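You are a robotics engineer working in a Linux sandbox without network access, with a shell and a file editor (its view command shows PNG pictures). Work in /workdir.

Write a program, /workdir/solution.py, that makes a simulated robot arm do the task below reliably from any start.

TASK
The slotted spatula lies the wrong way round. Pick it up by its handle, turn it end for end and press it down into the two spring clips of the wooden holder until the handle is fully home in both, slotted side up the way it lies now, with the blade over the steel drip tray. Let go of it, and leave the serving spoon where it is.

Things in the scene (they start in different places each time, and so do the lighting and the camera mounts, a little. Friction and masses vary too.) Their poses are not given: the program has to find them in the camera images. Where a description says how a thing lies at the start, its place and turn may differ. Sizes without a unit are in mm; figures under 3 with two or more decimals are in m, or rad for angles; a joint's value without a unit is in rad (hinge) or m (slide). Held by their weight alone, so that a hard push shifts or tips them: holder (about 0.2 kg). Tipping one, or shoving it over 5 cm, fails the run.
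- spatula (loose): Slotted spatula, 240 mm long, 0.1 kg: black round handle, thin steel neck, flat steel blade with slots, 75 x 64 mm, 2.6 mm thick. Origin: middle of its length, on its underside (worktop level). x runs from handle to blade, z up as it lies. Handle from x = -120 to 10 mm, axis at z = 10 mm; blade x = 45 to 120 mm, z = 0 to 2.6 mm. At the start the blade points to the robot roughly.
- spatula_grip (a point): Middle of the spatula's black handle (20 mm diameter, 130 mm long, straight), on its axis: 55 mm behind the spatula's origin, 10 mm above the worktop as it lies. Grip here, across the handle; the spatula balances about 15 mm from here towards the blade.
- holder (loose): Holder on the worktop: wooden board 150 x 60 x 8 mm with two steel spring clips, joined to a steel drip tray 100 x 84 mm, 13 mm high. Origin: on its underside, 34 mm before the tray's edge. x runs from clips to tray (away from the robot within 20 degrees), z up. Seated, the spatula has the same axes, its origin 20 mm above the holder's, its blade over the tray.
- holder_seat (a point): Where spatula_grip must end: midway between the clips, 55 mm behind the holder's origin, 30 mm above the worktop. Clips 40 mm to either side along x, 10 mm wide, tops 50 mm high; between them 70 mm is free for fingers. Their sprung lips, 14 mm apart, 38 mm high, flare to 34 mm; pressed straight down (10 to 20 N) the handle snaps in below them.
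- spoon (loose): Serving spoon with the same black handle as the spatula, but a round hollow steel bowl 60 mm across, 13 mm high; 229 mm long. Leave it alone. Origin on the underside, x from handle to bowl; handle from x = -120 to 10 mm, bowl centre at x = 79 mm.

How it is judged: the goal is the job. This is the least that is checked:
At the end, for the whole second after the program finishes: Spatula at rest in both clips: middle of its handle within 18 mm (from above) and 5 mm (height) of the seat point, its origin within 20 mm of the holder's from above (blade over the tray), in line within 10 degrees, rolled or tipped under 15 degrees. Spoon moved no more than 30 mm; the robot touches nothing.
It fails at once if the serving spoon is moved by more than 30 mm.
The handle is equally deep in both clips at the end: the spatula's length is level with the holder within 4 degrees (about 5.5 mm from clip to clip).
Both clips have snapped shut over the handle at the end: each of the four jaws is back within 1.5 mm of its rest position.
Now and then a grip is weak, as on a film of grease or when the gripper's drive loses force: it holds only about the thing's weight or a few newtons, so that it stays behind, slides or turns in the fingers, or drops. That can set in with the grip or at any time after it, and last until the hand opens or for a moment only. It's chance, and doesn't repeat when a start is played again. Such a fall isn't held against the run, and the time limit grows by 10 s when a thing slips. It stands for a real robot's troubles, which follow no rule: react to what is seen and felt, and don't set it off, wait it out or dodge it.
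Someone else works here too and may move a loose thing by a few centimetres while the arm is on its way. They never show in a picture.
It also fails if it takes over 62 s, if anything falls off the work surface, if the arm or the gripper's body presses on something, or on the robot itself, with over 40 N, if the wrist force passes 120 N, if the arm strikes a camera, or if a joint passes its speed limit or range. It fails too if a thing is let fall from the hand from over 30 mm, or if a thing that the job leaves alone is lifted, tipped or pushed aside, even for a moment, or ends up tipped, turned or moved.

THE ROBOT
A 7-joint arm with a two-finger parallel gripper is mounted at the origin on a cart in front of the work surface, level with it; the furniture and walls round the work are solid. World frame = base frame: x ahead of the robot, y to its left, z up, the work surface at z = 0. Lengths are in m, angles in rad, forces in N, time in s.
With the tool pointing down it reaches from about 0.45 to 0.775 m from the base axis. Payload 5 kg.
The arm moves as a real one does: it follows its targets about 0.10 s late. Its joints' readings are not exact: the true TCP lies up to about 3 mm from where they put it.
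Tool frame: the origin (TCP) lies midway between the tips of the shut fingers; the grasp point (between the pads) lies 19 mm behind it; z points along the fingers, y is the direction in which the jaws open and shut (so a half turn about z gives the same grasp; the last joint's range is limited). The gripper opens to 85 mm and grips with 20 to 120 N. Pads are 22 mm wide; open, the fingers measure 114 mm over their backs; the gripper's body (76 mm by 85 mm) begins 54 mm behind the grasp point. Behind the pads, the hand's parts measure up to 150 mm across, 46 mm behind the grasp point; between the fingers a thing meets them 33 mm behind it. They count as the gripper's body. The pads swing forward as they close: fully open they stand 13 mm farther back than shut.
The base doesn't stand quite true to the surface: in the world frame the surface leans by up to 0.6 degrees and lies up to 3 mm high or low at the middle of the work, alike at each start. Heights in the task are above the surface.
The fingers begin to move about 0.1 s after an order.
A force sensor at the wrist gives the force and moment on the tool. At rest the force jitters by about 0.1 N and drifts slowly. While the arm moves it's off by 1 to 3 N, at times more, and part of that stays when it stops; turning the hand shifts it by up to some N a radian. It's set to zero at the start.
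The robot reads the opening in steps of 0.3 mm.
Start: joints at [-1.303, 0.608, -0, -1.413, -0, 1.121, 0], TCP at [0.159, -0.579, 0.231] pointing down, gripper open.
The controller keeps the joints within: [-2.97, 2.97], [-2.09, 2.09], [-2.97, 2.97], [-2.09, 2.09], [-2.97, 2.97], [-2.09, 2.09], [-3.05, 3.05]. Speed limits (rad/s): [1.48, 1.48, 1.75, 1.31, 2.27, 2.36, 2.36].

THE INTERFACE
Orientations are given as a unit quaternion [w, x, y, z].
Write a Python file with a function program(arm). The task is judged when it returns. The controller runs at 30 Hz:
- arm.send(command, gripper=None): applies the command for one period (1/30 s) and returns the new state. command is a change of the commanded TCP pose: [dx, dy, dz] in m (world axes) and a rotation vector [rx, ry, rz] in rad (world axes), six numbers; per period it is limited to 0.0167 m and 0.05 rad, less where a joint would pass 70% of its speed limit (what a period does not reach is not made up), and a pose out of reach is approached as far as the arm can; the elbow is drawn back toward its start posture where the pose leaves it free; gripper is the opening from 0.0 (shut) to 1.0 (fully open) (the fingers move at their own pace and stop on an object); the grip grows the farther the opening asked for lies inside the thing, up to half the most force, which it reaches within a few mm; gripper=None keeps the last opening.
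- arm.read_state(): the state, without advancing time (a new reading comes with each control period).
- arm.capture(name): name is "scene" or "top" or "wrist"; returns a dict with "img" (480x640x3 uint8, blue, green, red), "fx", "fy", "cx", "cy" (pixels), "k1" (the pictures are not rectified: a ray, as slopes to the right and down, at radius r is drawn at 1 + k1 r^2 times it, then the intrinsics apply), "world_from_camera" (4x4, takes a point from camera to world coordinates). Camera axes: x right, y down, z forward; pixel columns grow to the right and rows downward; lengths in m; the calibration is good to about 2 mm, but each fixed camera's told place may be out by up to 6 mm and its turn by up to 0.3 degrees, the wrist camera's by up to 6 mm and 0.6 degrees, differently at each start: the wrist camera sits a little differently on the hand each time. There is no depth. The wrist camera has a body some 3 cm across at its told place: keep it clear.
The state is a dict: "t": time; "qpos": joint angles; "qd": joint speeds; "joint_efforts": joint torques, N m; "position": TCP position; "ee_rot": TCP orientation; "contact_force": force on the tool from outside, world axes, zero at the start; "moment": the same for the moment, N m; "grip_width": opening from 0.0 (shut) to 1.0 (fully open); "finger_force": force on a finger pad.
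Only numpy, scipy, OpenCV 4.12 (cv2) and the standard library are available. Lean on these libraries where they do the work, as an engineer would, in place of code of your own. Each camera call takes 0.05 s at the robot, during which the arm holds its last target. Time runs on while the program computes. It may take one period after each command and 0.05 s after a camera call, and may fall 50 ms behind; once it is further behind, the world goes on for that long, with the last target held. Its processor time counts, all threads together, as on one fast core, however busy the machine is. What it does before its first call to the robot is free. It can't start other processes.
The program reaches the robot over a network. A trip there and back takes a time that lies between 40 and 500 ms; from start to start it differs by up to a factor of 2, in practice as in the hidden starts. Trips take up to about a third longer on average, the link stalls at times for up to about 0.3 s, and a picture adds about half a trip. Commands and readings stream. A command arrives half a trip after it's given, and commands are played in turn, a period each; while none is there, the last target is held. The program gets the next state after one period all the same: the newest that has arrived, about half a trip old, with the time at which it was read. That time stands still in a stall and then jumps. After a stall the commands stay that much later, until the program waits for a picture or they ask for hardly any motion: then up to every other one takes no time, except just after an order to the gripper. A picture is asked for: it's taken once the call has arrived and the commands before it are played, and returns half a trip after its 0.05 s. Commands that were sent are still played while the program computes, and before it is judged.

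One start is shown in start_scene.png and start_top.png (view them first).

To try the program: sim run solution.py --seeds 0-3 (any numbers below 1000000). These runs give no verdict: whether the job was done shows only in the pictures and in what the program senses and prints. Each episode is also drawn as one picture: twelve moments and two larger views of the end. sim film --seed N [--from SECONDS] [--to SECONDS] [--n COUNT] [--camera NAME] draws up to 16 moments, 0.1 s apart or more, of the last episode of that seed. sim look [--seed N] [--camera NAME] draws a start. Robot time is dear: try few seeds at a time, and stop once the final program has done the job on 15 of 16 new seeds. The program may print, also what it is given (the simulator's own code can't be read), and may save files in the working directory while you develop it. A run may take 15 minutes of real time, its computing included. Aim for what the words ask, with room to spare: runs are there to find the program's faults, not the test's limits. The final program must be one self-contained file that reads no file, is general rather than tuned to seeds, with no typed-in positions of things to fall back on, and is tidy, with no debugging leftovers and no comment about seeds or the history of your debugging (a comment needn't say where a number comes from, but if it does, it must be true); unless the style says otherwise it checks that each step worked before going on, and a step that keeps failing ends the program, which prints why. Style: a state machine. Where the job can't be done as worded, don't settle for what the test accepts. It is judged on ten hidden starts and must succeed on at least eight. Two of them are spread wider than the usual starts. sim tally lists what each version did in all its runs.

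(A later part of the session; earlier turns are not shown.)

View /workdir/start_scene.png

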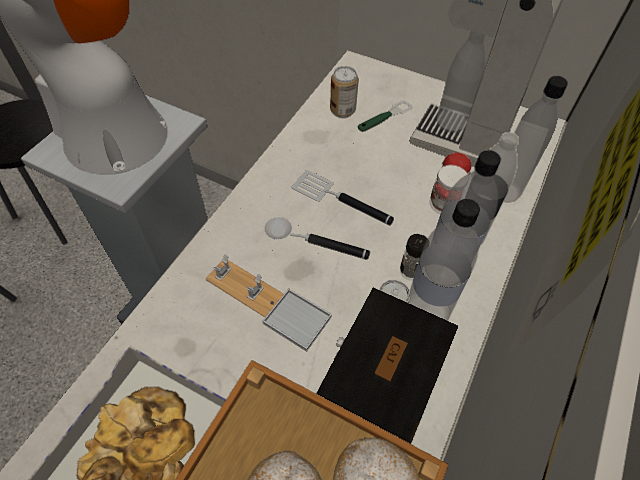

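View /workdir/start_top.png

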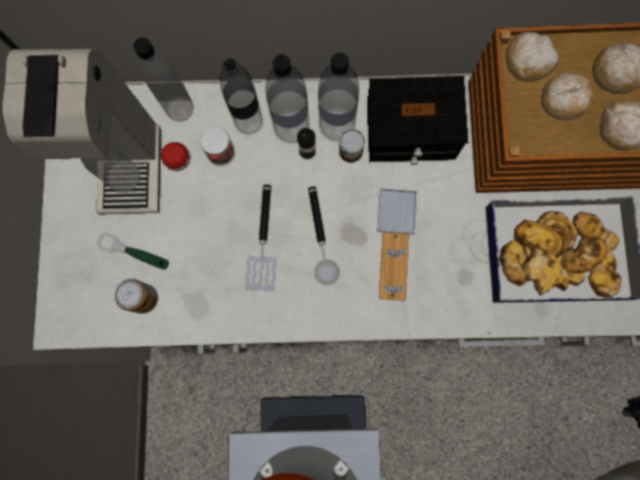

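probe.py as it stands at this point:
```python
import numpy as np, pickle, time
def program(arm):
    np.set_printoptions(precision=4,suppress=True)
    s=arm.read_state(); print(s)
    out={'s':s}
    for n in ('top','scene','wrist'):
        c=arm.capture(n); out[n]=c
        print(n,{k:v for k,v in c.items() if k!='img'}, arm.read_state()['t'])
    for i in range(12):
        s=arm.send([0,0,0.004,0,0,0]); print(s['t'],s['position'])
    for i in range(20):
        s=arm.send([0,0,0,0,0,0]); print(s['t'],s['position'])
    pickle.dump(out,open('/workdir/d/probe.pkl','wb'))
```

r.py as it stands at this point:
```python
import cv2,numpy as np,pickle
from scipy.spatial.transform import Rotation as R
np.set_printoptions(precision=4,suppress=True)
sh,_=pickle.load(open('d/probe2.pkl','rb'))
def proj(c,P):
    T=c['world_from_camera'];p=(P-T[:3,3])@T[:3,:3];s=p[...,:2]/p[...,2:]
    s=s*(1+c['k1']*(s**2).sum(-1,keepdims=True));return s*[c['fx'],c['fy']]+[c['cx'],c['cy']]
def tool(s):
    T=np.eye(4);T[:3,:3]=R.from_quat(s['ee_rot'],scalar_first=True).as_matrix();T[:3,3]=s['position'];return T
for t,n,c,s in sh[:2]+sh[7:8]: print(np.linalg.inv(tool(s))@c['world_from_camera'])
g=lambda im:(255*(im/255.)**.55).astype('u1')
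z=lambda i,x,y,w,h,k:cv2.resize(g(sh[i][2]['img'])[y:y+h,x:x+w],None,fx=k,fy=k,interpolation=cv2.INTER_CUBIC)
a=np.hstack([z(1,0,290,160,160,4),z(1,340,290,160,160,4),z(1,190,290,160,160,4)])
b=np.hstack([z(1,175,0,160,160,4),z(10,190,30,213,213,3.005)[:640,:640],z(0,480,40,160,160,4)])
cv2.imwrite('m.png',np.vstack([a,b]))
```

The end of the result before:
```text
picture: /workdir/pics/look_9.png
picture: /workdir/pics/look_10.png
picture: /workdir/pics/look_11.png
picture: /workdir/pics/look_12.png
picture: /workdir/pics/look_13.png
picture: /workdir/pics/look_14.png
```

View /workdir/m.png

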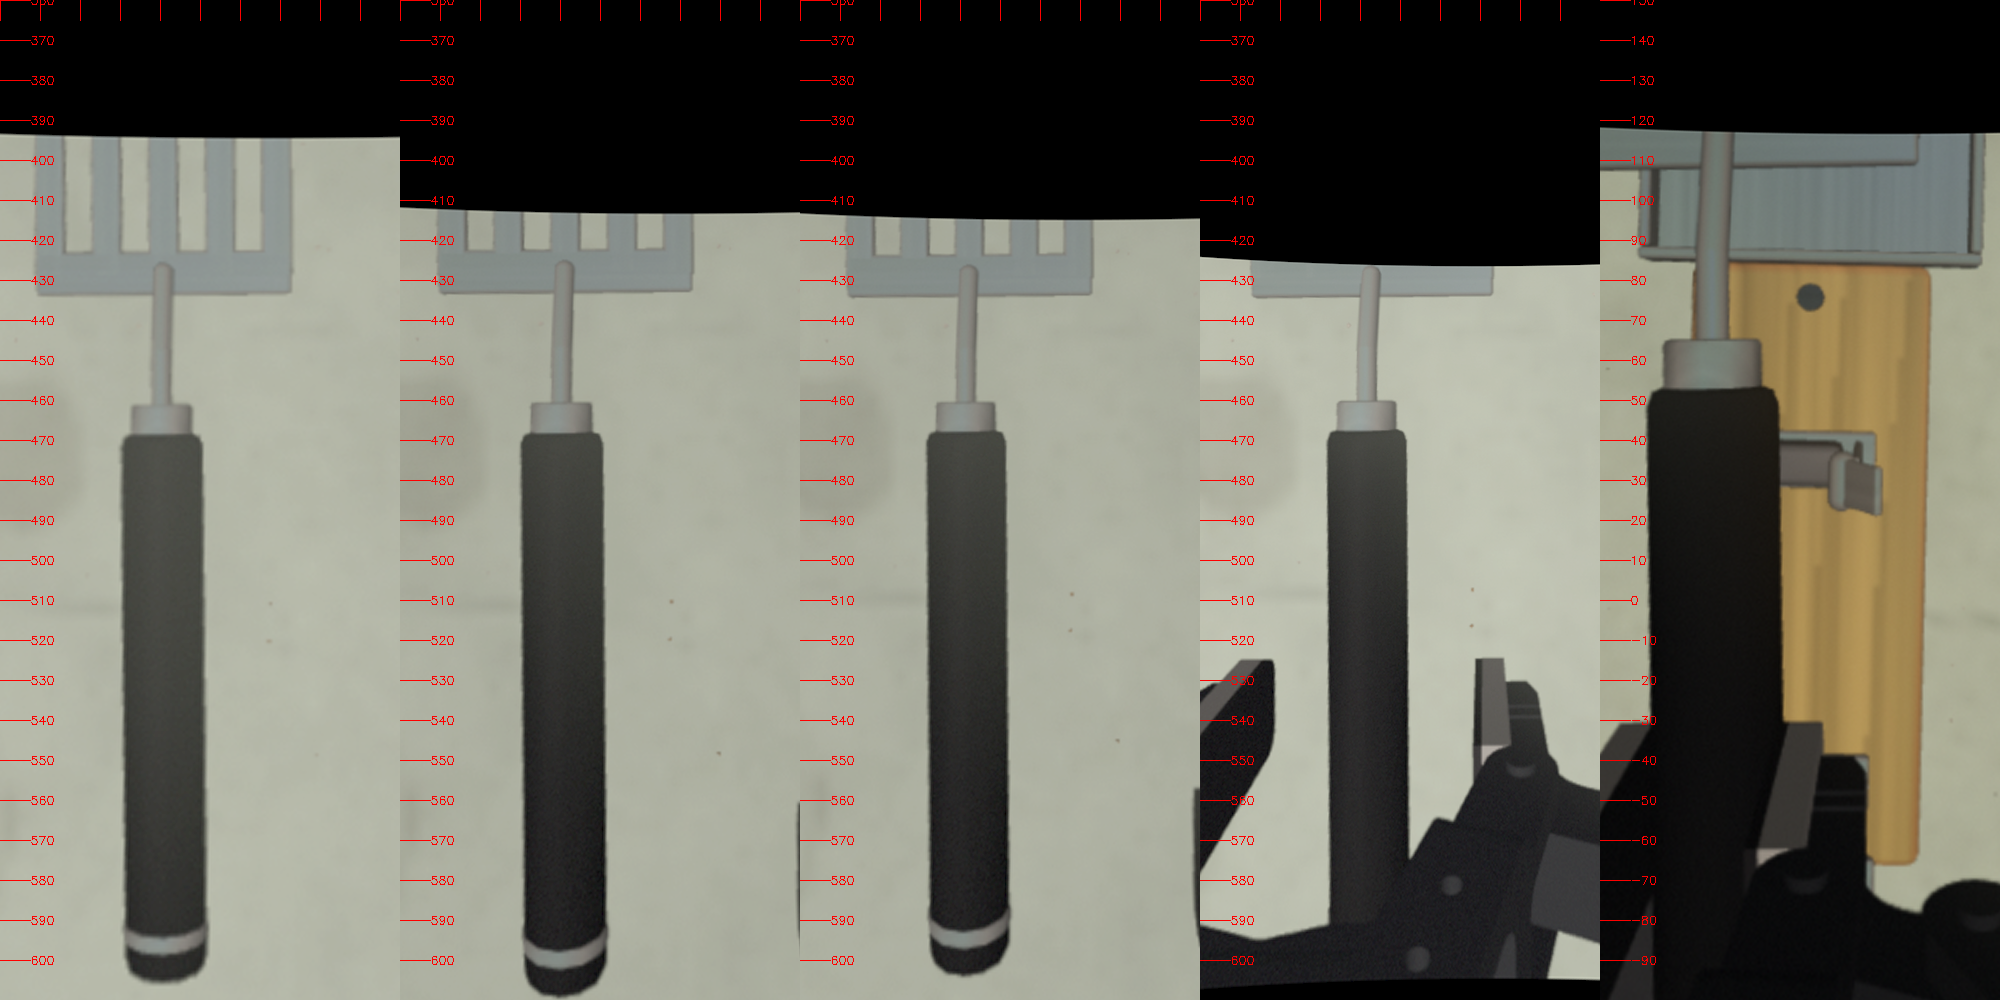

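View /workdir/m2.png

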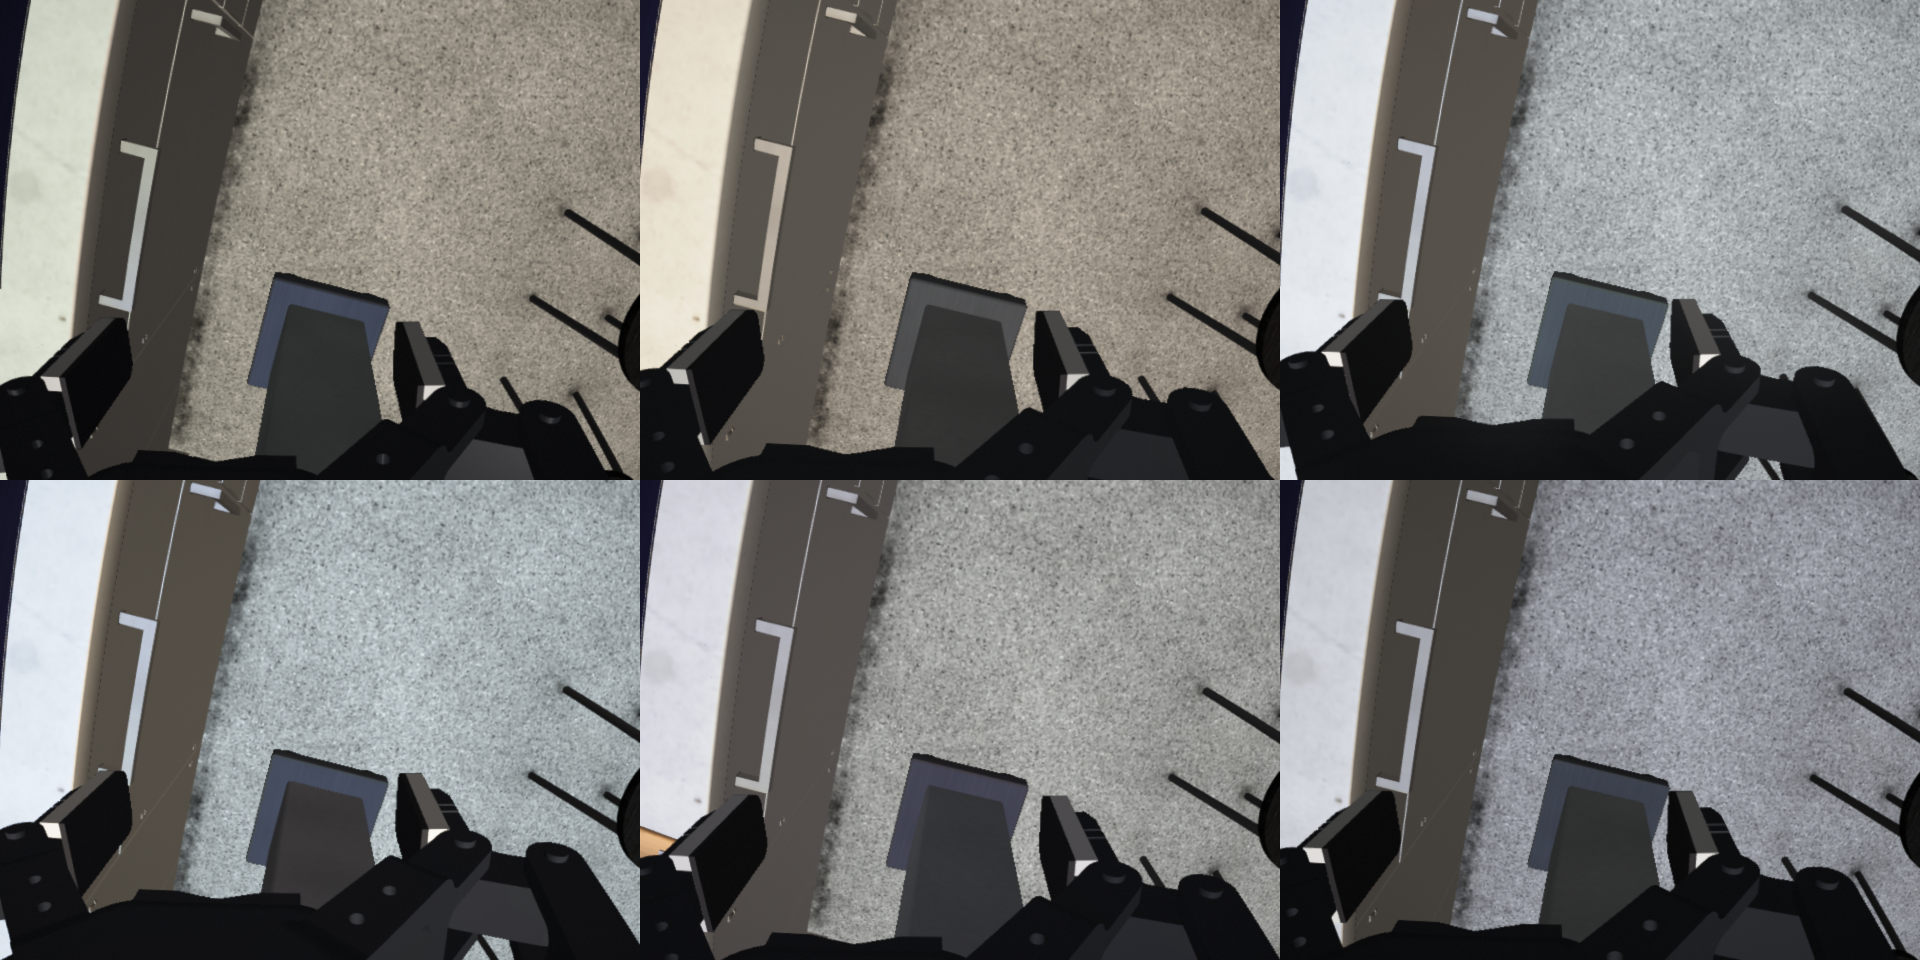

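```bash
cd /workdir; cat > solution.py <<'E'
"""Turn the spatula end for end and press it into the spring clips of its holder.

A fixed camera finds the things roughly.  The wrist camera then measures them by
fitting their outlines to the picture, after its own place on the hand has been
measured from the finger pads.  A state machine (class Job) does the work and
checks each step by sight or touch.

A pose is [x, y, z, roll, pitch, yaw].  The spatula's frame sits at its grip point
and the holder's at its seat point, so the job is to make the two poses equal.
"""
from collections import Counter, namedtuple

import cv2
import numpy as np
from scipy.optimize import least_squares
from scipy.spatial.transform import Rotation

cv2.setNumThreads(1)

MM = 0.001
DEG = np.pi / 180
RATE = 30

# The things
HANDLE_Z = 10 * MM            # handle axis above the worktop
SEAT_Z = 30 * MM              # seat point above the worktop
BOARD_Z = 8 * MM
BLADE_REACH = 175 * MM        # from the grip point to the blade's tip
SLOTS = (-21.3, -7.1, 7.1, 21.3)   # mm, centre lines of the 7 mm slots
WORK_CENTRE = (0.55, 0.0)     # the fixed cameras search the arm's reach around here
WORK_SPAN = (0.25, 0.48)

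# The robot
STROKE = 85 * MM
OPEN = 0.6                    # opening used around the handle
PAD_SETBACK = 3.4 * MM        # pad tips behind the TCP at that opening
TIP_BELOW_AXIS = 7 * MM       # the TCP lies this far below the axis of a gripped handle
TWIST_LIMIT = 3.0             # hand yaw relative to the arm's azimuth (last joint)
INNER_REACH = 0.45
HAND_LENGTH = 0.30            # from the wrist's centre to the TCP
TRAVEL_Z = 0.20
CARRY_Z = 0.15


def wrap(angle):
    return (angle + np.pi) % (2 * np.pi) - np.pi


def rotation(pose):
    return Rotation.from_euler("xyz", pose[3:]).as_matrix()


def turned(yaw, vector):
    return Rotation.from_euler("z", yaw).apply(vector)


def flat_pose(x, y, z, yaw):
    return np.array([x, y, z, 0.0, 0.0, yaw])


def offset(frame, point):
    """A point in the level frame that has the place and the yaw of a pose."""
    return turned(-frame[5], point[:3] - frame[:3])


# ------------------------------------------------------------------ pictures

DARK, WOOD, STEEL = range(3)   # materials; also the indices of View.channels


class View:
    """A picture with its camera model, and a channel in which each material is high."""

    def __init__(self, shot, shift=(0.0, 0.0, 0.0)):
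        self.axes = shot["world_from_camera"][:3, :3]
        self.eye = shot["world_from_camera"][:3, 3] + shift
        self.focal = np.array([shot["fx"], shot["fy"]])
        self.centre = np.array([shot["cx"], shot["cy"]])
        self.k1 = shot["k1"]
        image = cv2.GaussianBlur(shot["img"].astype(np.float32), (0, 0), 0.7)
        blue, green, red = cv2.split(image / self._worktop_colour(image))
        grey = (blue + green + red) / 3
        self.channels = cv2.merge([1 - grey, (red - blue) / (grey + 0.1), 1 - red])

    def _worktop_colour(self, image):
        """The worktop is the commonest of the brighter colours in the work area."""
        axes = [c + np.linspace(-s, s, 80) for c, s in zip(WORK_CENTRE, WORK_SPAN)]
        pixels = self.project(np.stack([*np.meshgrid(*axes), np.zeros((80, 80))], -1))
        colours = self._sample(image, pixels).reshape(-1, 3)
        colours = colours[np.isfinite(colours[:, 0])]
        if len(colours) < 20:
            colours = image[::8, ::8].reshape(-1, 3)
        light = colours.min(axis=1)
        return np.median(colours[light >= np.percentile(light, 60)], axis=0)

    @staticmethod
    def _sample(image, pixels):
        return cv2.remap(image, pixels.astype(np.float32), None, cv2.INTER_LINEAR,
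                         borderValue=(np.nan,) * 3)

    def project(self, points):
        local = (points - self.eye) @ self.axes
        slopes = local[..., :2] / np.maximum(local[..., 2:], 1e-3)
        radius2 = np.minimum((slopes ** 2).sum(-1, keepdims=True), 1.5)
        return slopes * (1 + self.k1 * radius2) * self.focal + self.centre

    def sample(self, pixels):
        """The channels at a 2-D array of pixels; NaN outside the picture."""
        return self._sample(self.channels, pixels)

    def plan(self, pose, xs, ys):
        """The channels on a grid in a pose's x-y plane, x along the rows."""
        grid = np.stack([*np.meshgrid(xs, ys), np.zeros((len(ys), len(xs)))], -1)
        return self.sample(self.project(grid @ rotation(pose).T + pose[:3]))


# -------------------------------------------------------------- outline fits

Edge = namedtuple("Edge", "material start end outward radius depth", defaults=(0, 0))
Edge.__doc__ = """A straight stretch of outline, in mm: the flank of a rod of some radius.
A side face of some depth below it takes over when the camera can see that face."""
Fit = namedtuple("Fit", "pose support")


class Outline:
    """A thing's edges, as points that can be fitted to the edges in a picture."""

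    MIN_STEP = np.array([0.05, 0.04, 0.012])   # least change per pixel, by material

    def __init__(self, edges, spacing=2.0):
        rows = []
        for edge in edges:
            start, end = np.array(edge.start, float), np.array(edge.end, float)
            length = np.linalg.norm(end - start)
            for point in np.linspace(start, end, int(length / spacing) + 2):
                rows.append((point * MM, (end - start) / length, edge.outward,
                             [edge.radius * MM], [edge.depth * MM], edge.material,
                             abs(end[0] - start[0]) < 1))
        (self.points, self.along, self.outward, self.radius, self.depth,
         self.material, self.crosswise) = map(np.array, zip(*rows))

    def silhouette(self, view, pose):
        """The points seen from the camera, in the thing's frame, and their outward normals."""
        sight = (view.eye - pose[:3]) @ rotation(pose) - self.points
        normal = np.cross(self.along, sight)
        normal /= np.linalg.norm(normal, axis=1, keepdims=True)
        normal *= np.sign((normal * self.outward).sum(1, keepdims=True))
        face_seen = (sight * self.outward).sum(1, keepdims=True) > 0
        return self.points + self.radius * normal - face_seen * self.depth * [0, 0, 1], normal

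    def match(self, view, pose, reach):
        """Search up to `reach` pixels across the outline for the picture's edge."""
        points, normal = self.silhouette(view, pose)
        axes = rotation(pose)
        pixels, ahead, outside = (view.project((points + step * MM) @ axes.T + pose[:3])
                                  for step in (0, self.along, normal))
        across = (ahead - pixels)[:, ::-1] * [1, -1]
        across *= np.sign((across * (outside - pixels)).sum(1, keepdims=True))
        across /= np.linalg.norm(across, axis=1, keepdims=True) + 1e-9
        steps = np.arange(-reach - 2, reach + 3.0)
        profiles = view.sample(pixels[:, None] + across[:, None] * steps[:, None])
        rows = np.arange(len(points))
        values, darkness = profiles[rows, :, self.material], profiles[..., DARK]
        slope = (values[:, :-2] - values[:, 2:]) / 2
        slope[self.material == STEEL] = np.abs(slope[self.material == STEEL])
        hidden = np.maximum(darkness[:, :-2], darkness[:, 2:]) > 0.6
        slope[hidden & (self.material != DARK)[:, None]] = 0
        slope = np.nan_to_num(slope)
        peak = 1 + np.argmax(slope[:, 1:-1] / (1 + 0.5 * (steps[2:-2] / reach) ** 2), axis=1)
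        before, top, after = (slope[rows, peak + k] for k in (-1, 0, 1))
        found = (top > self.MIN_STEP[self.material]) & (top >= np.maximum(before, after))
        distance = steps[peak + 1] + 0.5 * (after - before) / np.maximum(2 * top - before - after, 1e-6)
        return points, pixels + across * distance[:, None], across, distance, found

    def fit(self, view, guess, slack, reaches=(14, 6, 3, 2)):
        """Refine a pose; `slack` says how far each of its six figures may plausibly move.

        The support counts the points that lie on an edge, by (material, crosswise).
        """
        change = np.zeros(6)
        for reach in reaches:
            points, targets, across, _, found = self.match(view, guess + change * slack, reach)
            if reach > 4:   # steel is faint, and its edges lie close together
                found &= self.material != STEEL

            def residuals(trial):
                pose = guess + trial * slack
                pixels = view.project(points[found] @ rotation(pose).T + pose[:3])
                miss = ((pixels - targets[found]) * across[found]).sum(1) / (reach / 4)
                return np.r_[np.sign(miss) * np.sqrt(np.log1p(miss ** 2)), trial]

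            change = least_squares(residuals, change, method="lm", xtol=1e-3, ftol=1e-3, max_nfev=70).x
        pose = guess + change * slack
        *_, distance, found = self.match(view, pose, 2)
        good = found & (np.abs(distance) < 1)
        return Fit(pose, Counter(zip(self.material[good].tolist(), self.crosswise[good].tolist())))


def both_sides(material, x0, x1, y, z, radius=0, depth=0):
    return [Edge(material, (x0, s * y, z), (x1, s * y, z), (0, s, 0), radius, depth) for s in (-1, 1)]


SPATULA = Outline([
    *both_sides(DARK, -54, 60, 0, 0, radius=10),
    Edge(DARK, (65, -6, 6), (65, 6, 6), (1, 0, 0)),
    *both_sides(STEEL, 102, 172, 32, -7.4, depth=2.6),
    Edge(STEEL, (100, -30, -7.4), (100, -6, -7.4), (-1, 0, 0), depth=2.6),
    Edge(STEEL, (100, 6, -7.4), (100, 30, -7.4), (-1, 0, 0), depth=2.6),
])
HOLDER = Outline([
    *both_sides(WOOD, -56, 84, 28, -24, radius=2, depth=4),
    Edge(WOOD, (89, -26, -23), (89, 26, -23), (1, 0, 0)),
    Edge(WOOD, (-59, -26, -24), (-59, 26, -24), (-1, 0, 0), radius=2, depth=4),
])
PAD_Y, PAD_Z = OPEN * STROKE / 2 / MM, -PAD_SETBACK / MM
PAD_TIPS = Outline([   # in the tool frame
    *(Edge(DARK, (-7, s * PAD_Y, PAD_Z), (7, s * PAD_Y, PAD_Z), (0, -s, 1)) for s in (-1, 1)),
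    *(Edge(DARK, (8, s * (PAD_Y + 1), PAD_Z - 3), (8, s * (PAD_Y + 6), PAD_Z - 3), (1, 0, 1), radius=3)
      for s in (-1, 1)),
], spacing=0.7)


# ---------------------------------------------------------- finding the things

def search_bars(view, material, size, height, centre, span, yaws, count=1):
    """Poses of the rectangles that best match a patch of a material with none around it."""
    cell, rim = 3 * MM, 12 * MM
    half = int((size[0] / 2 + 2 * rim) / cell)
    xs, ys = (cell * np.arange(-n, n + 1) for n in (int(s / cell) + half for s in span))
    plan = view.plan(flat_pose(*centre, height, 0), xs, ys)
    if material == DARK:
        evidence = np.clip((plan[..., DARK] - 0.45) / 0.1, -1, 1)
    else:
        evidence = np.clip((plan[..., WOOD] - 0.25) / 0.1, -1, 1) * (plan[..., DARK] < 0.6)
    evidence = np.nan_to_num(evidence)
    gx, gy = np.meshgrid(*[cell * np.arange(-half, half + 1)] * 2)
    scores = []
    for yaw in yaws:
        beyond = np.maximum(np.abs(gx * np.cos(yaw) + gy * np.sin(yaw)) - size[0] / 2,
                            np.abs(gy * np.cos(yaw) - gx * np.sin(yaw)) - size[1] / 2)
        inside = np.clip(0.5 - beyond / cell, 0, 1)
        around = np.clip(0.5 - (beyond - rim) / cell, 0, 1) - inside
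        kernel = (inside / inside.sum() - around / around.sum()) / 2
        scores.append(cv2.matchTemplate(evidence, kernel.astype(np.float32), cv2.TM_CCORR))
    best, best_yaw = np.max(scores, axis=0), np.argmax(scores, axis=0)
    poses = []
    for _ in range(count):
        _, score, _, (col, row) = cv2.minMaxLoc(best)
        if score < 0.4:
            break
        poses.append(flat_pose(centre[0] + xs[col + half], centre[1] + ys[row + half],
                               height, yaws[best_yaw[row, col]]))
        cv2.circle(best, (col, row), int(40 * MM / cell), 0, -1)
    return poses


def blade_likeness(view, pose):
    """How well the handle's head matches the slotted blade; 0 if it is more like the spoon."""
    x, y = np.meshgrid(np.arange(84, 191, 1.5), np.arange(-52.5, 53, 1.5))
    blade = (np.abs(y) < 32) & (x > 100) & (x < 175)
    for slot in SLOTS:
        blade &= ~((np.abs(y - slot) < 3.5) & (x > 110) & (x < 167))
    bowl = np.hypot(x - 134, y) < 30
    seen = view.plan(pose - [0, 0, 8 * MM, 0, 0, 0], x[0, 4:-4] * MM, y[7:-7, 0] * MM)[..., STEEL]
    visible = np.isfinite(seen) & (seen < 0.7)
    if visible.mean() < 0.15:
        return 0.0
    blade_score, bowl_score = (
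        np.nan_to_num(cv2.matchTemplate(cv2.GaussianBlur(shape.astype(np.float32), (0, 0), 1.2),
                                        np.nan_to_num(seen), cv2.TM_CCOEFF_NORMED,
                                        mask=visible.astype(np.float32)), posinf=0).max()
        for shape in (blade, bowl))
    return blade_score if blade_score > bowl_score else 0.0


def find_spatula(view, centre, span, height=HANDLE_Z):
    """Rough pose of the handle that carries the blade, or None."""
    handles = search_bars(view, DARK, (130 * MM, 20 * MM), height, centre, span,
                          np.arange(0, 180, 4) * DEG, count=4)
    poses = [pose + [0, 0, 0, 0, 0, turn] for pose in handles for turn in (0, -np.pi)]
    scores = [blade_likeness(view, pose) for pose in poses]
    return poses[np.argmax(scores)] if poses and max(scores) > 0.45 else None


def find_holder(view, centre, span):
    """Rough pose of the holder, from its wooden board, or None."""
    boards = search_bars(view, WOOD, (150 * MM, 60 * MM), BOARD_Z, centre, span,
                         np.arange(-48, 49, 3) * DEG)
    if not boards:
        return None
    yaw = boards[0][5]
    return flat_pose(*(boards[0][:3] + turned(yaw, [-14 * MM, 0, SEAT_Z - BOARD_Z])), yaw)


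def measure_spatula(view, guess, tilt=1 * DEG):
    """Exact pose of the spatula near a guess, or None."""
    pose, support = SPATULA.fit(view, guess, np.array([10 * MM] * 3 + [tilt, tilt, 5 * DEG]))
    return pose if support[DARK, False] >= 36 and support[DARK, True] >= 4 else None


def measure_holder(view, guess):
    """Exact pose of the holder near a guess, or None."""
    level = flat_pose(*guess[:3], guess[5])
    pose, support = HOLDER.fit(view, level, np.array([10 * MM] * 2 + [4 * MM, 0.1 * DEG, 0.1 * DEG, 5 * DEG]))
    return pose if support[WOOD, False] >= 50 and support[WOOD, True] >= 8 else None


def measure_mount(view, hand):
    """How far the wrist camera sits from its told place (tool frame), or None."""
    axes = rotation(hand)
    shifts = [axes @ [x, y, 0] * MM for x in range(-9, 10, 3) for y in range(-9, 10, 3)]
    guesses = [hand + np.r_[shift, 0, 0, 0] for shift in shifts]
    guess = max(guesses, key=lambda pose: PAD_TIPS.match(view, pose, 6)[-1].sum())
    pose, support = PAD_TIPS.fit(view, guess, np.array([8 * MM] * 3 + [1e-6] * 3), reaches=(8, 4, 2))
    if support[DARK, False] < 34 or support[DARK, True] < 8:
        return None
    return (hand[:3] - pose[:3]) @ axes
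E
cat > t1.py <<'E'
import pickle,time,numpy as np,cv2
from solution import *
np.set_printoptions(precision=2,suppress=True,linewidth=200)
U=np.array([1e3]*3+[1/DEG]*3)
def hand(s): return np.r_[s['position'],Rotation.from_quat(s['ee_rot'],scalar_first=True).as_euler('xyz')]
d=pickle.load(open('d/probe.pkl','rb'))
for n in('top','scene'):
    t=time.process_time();v=View(d[n]);t1=time.process_time();print(find_spatula(v,WORK_CENTRE,WORK_SPAN)*U,find_holder(v,WORK_CENTRE,WORK_SPAN)*U,t1-t,time.process_time()-t)
sh,_=pickle.load(open('d/probe2.pkl','rb'))
import solution as S
PY=.5514*42.5;PZ=-2.5
S.PAD_TIPS=Outline([*(Edge(DARK, (-7, s * PY, PZ), (7, s * PY, PZ), (0, -s, 1)) for s in (-1, 1)),
    *(Edge(DARK, (8, s * (PY + 1), PZ - 3), (8, s * (PY + 6), PZ - 3), (1, 0, 1), radius=3) for s in (-1, 1))],.7)
for i in(2,3,4):
    t=time.process_time();m=measure_mount(View(sh[i][2]),hand(sh[i][3]));print('mount',m*1e3,time.process_time()-t)
for t_,n,c,s in sh:
    if n!='wrist':continue
    h=hand(s);v=View(c,rotation(h)@m);t=time.process_time()
    if t_[0]=='B':
        g=find_spatula(v,h[:2],(.08,.08));print(t_,'coarse',None if g is None else (g*U,blade_likeness(v,g)),time.process_time()-t)
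    g=flat_pose(h[0],h[1],.01 if t_[0]=='B' else h[2]+.007,h[5]);t=time.process_time()
    for tilt in(1,10):
        f=SPATULA.fit(v,g,np.array([.01]*3+[tilt*DEG,tilt*DEG,5*DEG]));print(t_,f.pose*U,offset(h,f.pose)*1e3,dict(f.support),time.process_time()-t)
    if t_[0]=='H':
        g=find_holder(v,h[:2],(.08,.08));print(g*U);print(measure_holder(v,g)*U,HOLDER.fit(v,g,np.array([.01]*3+[.002,.002,.1])).support)
E
python3 t1.py
```

```bash
cd /workdir; mkdir -p tops; for s in $(seq 100 139); do f=$(sim look --seed $s --camera top | cut -d' ' -f2); mv $f tops/$s.png; done; ls tops | wc -l; sim tally
```

```text
[ 523. -318.   10.    0.    0. -180.] [ 410.48 -123.62   30.      0.      0.     15.  ] 0.11391466300000008 0.5197025340000001
[ 532. -324.   10.    0.    0. -180.] [ 419.48 -132.62   30.      0.      0.     15.  ] 0.011521357999999982 0.3197812400000002
mount [3.64 3.88 1.01] 0.06422057100000034
mount [3.73 3.89 0.99] 0.04652745899999999
mount [3.63 3.92 1.01] 0.04722827999999968
B160 coarse (array([ 529.99, -324.01,   10.  ,    0.  ,    0.  , -180.  ]), np.float32(0.9181456)) 0.2692254620000001
B160 [ 530.17 -324.42    8.88   -0.16   -0.66 -179.66] [  -3.18    3.41 -151.12] {(0, False): 118, (2, False): 34, (2, True): 28} 0.026050190999999945
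B160 [ 530.25 -324.47    8.42   -0.39   -1.03 -179.68] [  -3.25    3.46 -151.58] {(0, False): 118, (2, False): 35, (2, True): 28} 0.05224953600000015
B70 coarse (array([ 529.99, -324.03,   10.  ,    0.  ,    0.  , -180.  ]), np.float32(0.89322495)) 0.25240301200000026
B70 [ 529.02 -324.42    7.04    0.57    0.3  -179.53] [ -2.03   3.39 -62.97] {(0, False): 118, (0, True): 8, (2, False): 10, (2, True): 28} 0.021310418999999747
B70 [ 529.02 -324.41    7.06    0.71    0.33 -179.54] [ -2.03   3.39 -62.94] {(0, False): 118, (0, True): 8, (2, False): 10, (2, True): 28} 0.043909752999999885
B70n coarse (array([ 529.98, -324.03,   10.  ,    0.  ,    0.  , -180.  ]), np.float32(0.89621794)) 0.21304261000000002
B70n [ 529.07 -324.4     6.9     0.7     0.31 -179.54] [ -2.08   3.37 -63.1 ] {(0, False): 118, (0, True): 8, (2, False): 8, (2, True): 28} 0.01825628400000001
B70n [ 529.06 -324.39    6.94    0.9     0.32 -179.54] [ -2.08   3.36 -63.07] {(0, False): 118, (0, True): 8, (2, False): 7, (2, True): 27} 0.039261071000000314
B15 coarse (array([ 526.98, -324.03,   10.  ,    0.  ,    0.  , -180.  ]), np.float32(0.9015704)) 0.23702260900000027
B15 [ 528.66 -324.47    6.56   -0.06   -0.01 -179.63] [-1.67  3.44 -8.45] {(0, False): 113, (0, True): 8, (2, False): 3, (2, True): 28} 0.02048490199999975
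B15 [ 528.65 -324.47    6.52   -0.04   -0.01 -179.63] [-1.67  3.44 -8.48] {(0, False): 113, (0, True): 8, (2, False): 3, (2, True): 28} 0.0406540040000003
pre [ 528.57 -324.42    7.23   -0.35    0.09 -179.64] [-1.57  3.42  4.34] {(0, False): 107, (0, True): 6, (2, False): 3, (2, True): 28} 0.01926511799999986
pre [ 528.58 -324.42    7.25   -0.41    0.08 -179.64] [-1.58  3.42  4.36] {(0, False): 107, (0, True): 6, (2, False): 2, (2, True): 28} 0.04020284899999993
gripped [ 528.66 -321.09    7.14   -0.33    0.05 -179.08] [-1.53 -0.01  4.01] {(0, False): 64, (0, True): 7, (2, False): 3, (2, True): 28} 0.018370149999999974
gripped [ 528.66 -321.1     7.12   -0.39    0.04 -179.08] [-1.53 -0.01  4.  ] {(0, False): 64, (0, True): 7, (2, False): 3, (2, True): 28} 0.03732068299999991
lifted [ 528.52 -321.     93.78   -0.45    0.06 -179.18] [-1.55  0.03  3.82] {(0, False): 65, (0, True): 7, (2, False): 2, (2, True): 28} 0.018269599999999997
lifted [ 528.51 -320.99   93.85   -0.27    0.08 -179.17] [-1.55  0.01  3.89] {(0, False): 64, (0, True): 7, (2, False): 3, (2, True): 28} 0.03871988599999998
H90 [ 413.43 -124.38   94.01    0.2     0.28   17.97] [-1.58  0.08  4.04] {(0, False): 63, (0, True): 8, (2, False): 3, (2, True): 27} 0.01823400700000022
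H90 [ 413.43 -124.4    94.09    0.27    0.29   17.97] [-1.59  0.06  4.12] {(0, False): 62, (0, True): 8, (2, False): 4, (2, True): 27} 0.03759317599999967
[ 416.44 -127.62   30.      0.      0.     15.  ]
[ 415.38 -128.71   29.83   -0.02    0.07   15.86] Counter({(1, False): 80, (1, True): 29})
H60 [ 413.39 -124.41   63.84    0.35    0.24   18.01] [-1.62  0.07  3.87] {(0, False): 63, (0, True): 8, (2, False): 5, (2, True): 27} 0.021090988999999283
H60 [ 413.4  -124.42   63.89    0.38    0.27   18.02] [-1.62  0.06  3.92] {(0, False): 63, (0, True): 8, (2, False): 5, (2, True): 27} 0.042473734999999735
[ 419.44 -127.62   30.      0.      0.     15.  ]
[ 415.44 -128.83   28.39   -0.      0.01   15.86] Counter({(1, False): 81, (1, True): 24})
```

```text
40
version 1, probe.py: 1 runs, on seeds 1; peak wrist force 2 N, highest fall 0 mm, largest shift of a thing to be left alone 0 mm
version 2, probe2.py: 1 runs, on seeds 1; peak wrist force 46 N, highest fall 0 mm, largest shift of a thing to be left alone 0 mm
The program as it stands hasn't run.
```

```bash
cd /workdir; cat > t2.py <<'E'
exec(open('t1.py').read().split("d=pickle")[0])
sh,_=pickle.load(open('d/probe2.pkl','rb'))
import solution as S
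def pads(PY,PZ):
    S.PAD_TIPS=Outline([*(Edge(DARK, (-7, s * PY, PZ), (7, s * PY, PZ), (0, -s, 1)) for s in (-1, 1)),
    *(Edge(DARK, (8, s * (PY + 1), PZ - 3), (8, s * (PY + 6), PZ - 3), (1, 0, 1), radius=3) for s in (-1, 1))],.7)
Outline.MIN_STEP=np.array([.02,.04,.012])
d=pickle.load(open('d/probe.pkl','rb'))
for c,s,PY,PZ in((sh[0][2],sh[0][3],42.5,-13),(sh[1][2],sh[1][3],42.5,-13),(d['wrist'],d['s'],42.5,-13),(sh[3][2],sh[3][3],23.43,-2.5),(sh[3][2],sh[3][3],23.9,-2.5),(sh[3][2],sh[3][3],23.9,-3)):
    pads(PY,PZ);h=hand(s);f=S.PAD_TIPS.fit(View(c),h-np.r_[rotation(h)@[.0036,.0039,0],0,0,0],np.array([8 * MM] * 3 + [1e-6] * 3), reaches=(8, 4, 2))
    print(PY,(h[:3]-f.pose[:3])@rotation(h)*1e3,f.support)
E
python3 t2.py
cat > t3.py <<'E'
exec(open('t1.py').read().split("d=pickle")[0])
import glob
d=pickle.load(open('d/probe.pkl','rb'))['top'];out=[]
for f in sorted(glob.glob('tops/*.png')):
    d['img']=im=cv2.imread(f);v=View(d)
    s=find_spatula(v,WORK_CENTRE,WORK_SPAN);h=find_holder(v,WORK_CENTRE,WORK_SPAN)
    hs=search_bars(v, DARK, (130 * MM, 20 * MM), .01,WORK_CENTRE,WORK_SPAN,np.arange(0, 180, 4) * DEG, count=4)
    print(f,np.array(sorted([blade_likeness(v,p+[0,0,0,0,0,t]) for p in hs for t in(0,np.pi)])[-2:]),s is not None and (s*U)[[0,1,5]],h is not None and ((h*U)[[0,1,5]],round(np.hypot(*h[:2]),3)))
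    im=im.copy()
    for p,col in((s,(0,0,255)),(h,(255,0,0))):
        if p is not None:
            a=v.project(np.array([p[:3],p[:3]+turned(p[5],[.14,0,0])])).astype(int);cv2.arrowedLine(im,tuple(a[0]),tuple(a[1]),col,1)
    out.append(im[140:350,110:510])
cv2.imwrite('m.png',np.vstack([np.hstack(out[i:i+5]) for i in range(0,40,5)]))
E
python3 t3.py
```

View /workdir/m.png

```text
42.5 [2.89 3.46 2.56] Counter({(0, False): 44, (0, True): 14})
42.5 [2.86 3.43 2.45] Counter({(0, False): 44, (0, True): 14})
42.5 [2.64 3.42 2.53] Counter({(0, False): 41, (0, True): 9})
23.43 [3.63 3.88 1.02] Counter({(0, False): 42, (0, True): 18})
23.9 [ 4.89  4.39 -1.75] Counter({(0, False): 42, (0, True): 18})
23.9 [ 4.89  4.39 -2.25] Counter({(0, False): 42, (0, True): 18})
tops/100.png [0.14 0.89] [589. 165. 172.] (array([ 413.69, -112.67,  -18.  ]), np.float64(0.429))
tops/101.png [0.47 0.88] [ 517.   57. -176.] (array([ 476.02, -282.73,    3.  ]), np.float64(0.554))
tops/102.png [0.15 0.87] [ 595. -303.  164.] (array([461.08, -37.54,  -6.  ]), np.float64(0.463))
tops/103.png [0.63 0.89] [ 607.  198. -168.] (array([ 407.31, -257.91,   12.  ]), np.float64(0.482))
tops/104.png [0.13 0.89] [ 538. -267. -176.] (array([518.48, 171.62, -15.  ]), np.float64(0.546))
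tops/105.png [0.49 0.9 ] [ 556.  129. -172.] (array([434., -93.,   0.]), np.float64(0.444))
tops/106.png [0.55 0.88] [ 649.  108. -180.] (array([ 398.02, -227.27,   -3.  ]), np.float64(0.458))
tops/107.png [0.44 0.86] [ 619.  -39. -180.] (array([ 425.17, -149.19,    9.  ]), np.float64(0.451))
tops/108.png [0.14 0.9 ] [ 598.   -9. -148.] (array([ 458.08, -289.54,   -6.  ]), np.float64(0.542))
tops/109.png [0.53 0.9 ] [628. 105. 168.] (array([ 422.08, -169.54,   -6.  ]), np.float64(0.455))
tops/110.png [0.41 0.9 ] [ 604.  258. -176.] (array([ 428.02, -218.27,   -3.  ]), np.float64(0.48))
tops/111.png [0.47 0.92] [ 580.   60. -160.] (array([ 431.08, -196.46,    6.  ]), np.float64(0.474))
tops/112.png [0.55 0.93] [ 508. -183.  168.] (array([389.69, 106.33, -18.  ]), np.float64(0.404))
tops/113.png [0.51 0.86] [ 628. -156.  164.] (array([479.02, 113.27,   3.  ]), np.float64(0.492))
tops/114.png [0.71 0.91] [ 520.  105. -168.] (array([506.08, -61.46,   6.  ]), np.float64(0.51))
tops/115.png [0.14 0.93] [ 562. -327.  168.] (array([ 407.17, -152.19,    9.  ]), np.float64(0.435))
tops/116.png [0.51 0.92] [583.  63. 168.] (array([ 452.31, -122.91,   12.  ]), np.float64(0.469))
tops/117.png [0.57 0.84] [ 517.  -69. -180.] (array([572.08, 139.46,  -6.  ]), np.float64(0.589))
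tops/118.png [0.48 0.84] [ 625.   18. -140.] (array([464.31, 269.91, -12.  ]), np.float64(0.537))
tops/119.png [0.21 0.87] [637. 177. 168.] (array([485.31,  68.91, -12.  ]), np.float64(0.49))
tops/120.png [0.31 0.9 ] [ 523.   96. -168.] (array([434.08, 202.54,   6.  ]), np.float64(0.479))
tops/121.png [0.54 0.88] [ 601. -114.  172.] (array([476.02, 212.27,   3.  ]), np.float64(0.521))
tops/122.png [0.21 0.9 ] [517.  54. 164.] (array([ 461.17, -111.81,   -9.  ]), np.float64(0.475))
tops/123.png [0.22 0.9 ] [604. -81. 164.] (array([473.31, 146.91, -12.  ]), np.float64(0.496))
tops/124.png [0.15 0.88] [ 556.   87. -168.] (array([ 401.17, -110.19,    9.  ]), np.float64(0.416))
tops/125.png [0.16 0.89] [ 532.  156. -160.] (array([485.31, -42.09, -12.  ]), np.float64(0.487))
tops/126.png [0.14 0.87] [ 577. -186. -168.] (array([494.48, 173.38,  15.  ]), np.float64(0.524))
tops/127.png [0.49 0.87] [ 592.  183. -160.] (array([ 434.31, -239.91,   12.  ]), np.float64(0.496))
tops/128.png [0.47 0.9 ] [ 565.  183. -152.] (array([ 491.02, -311.27,   -3.  ]), np.float64(0.581))
tops/129.png [0.31 0.9 ] [601. 126. 172.] (array([467.31, -98.91,  12.  ]), np.float64(0.478))
tops/130.png [0.41 0.88] [ 538. -300.  176.] (array([494.02,  81.73,  -3.  ]), np.float64(0.501))
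tops/131.png [0.51 0.88] [568.  90. 152.] (array([ 455.48, -134.38,  -15.  ]), np.float64(0.475))
tops/132.png [0.48 0.89] [ 541.  216. -176.] (array([ 440.17, -317.19,    9.  ]), np.float64(0.543))
tops/133.png [0.52 0.85] [ 502.  243. -144.] (array([485.02,   5.27,   3.  ]), np.float64(0.485))
tops/134.png [0.53 0.91] [ 634.   54. -160.] (array([482.17, 138.81,   9.  ]), np.float64(0.502))
tops/135.png [0.5  0.89] [ 562. -180. -180.] (array([500.48, -18.62,  15.  ]), np.float64(0.501))
tops/136.png [0.16 0.9 ] [ 583.   81. -180.] (array([452.08, -16.54,  -6.  ]), np.float64(0.452))
tops/137.png [0.15 0.85] [ 595. -312. -168.] (array([428.02, 191.27,   3.  ]), np.float64(0.469))
tops/138.png [0.53 0.9 ] [ 544. -108.  160.] (array([ 386.48, -264.62,   15.  ]), np.float64(0.468))
tops/139.png [0.49 0.9 ] [ 526. -111.  160.] (array([512.69, 196.33, -18.  ]), np.float64(0.549))
```

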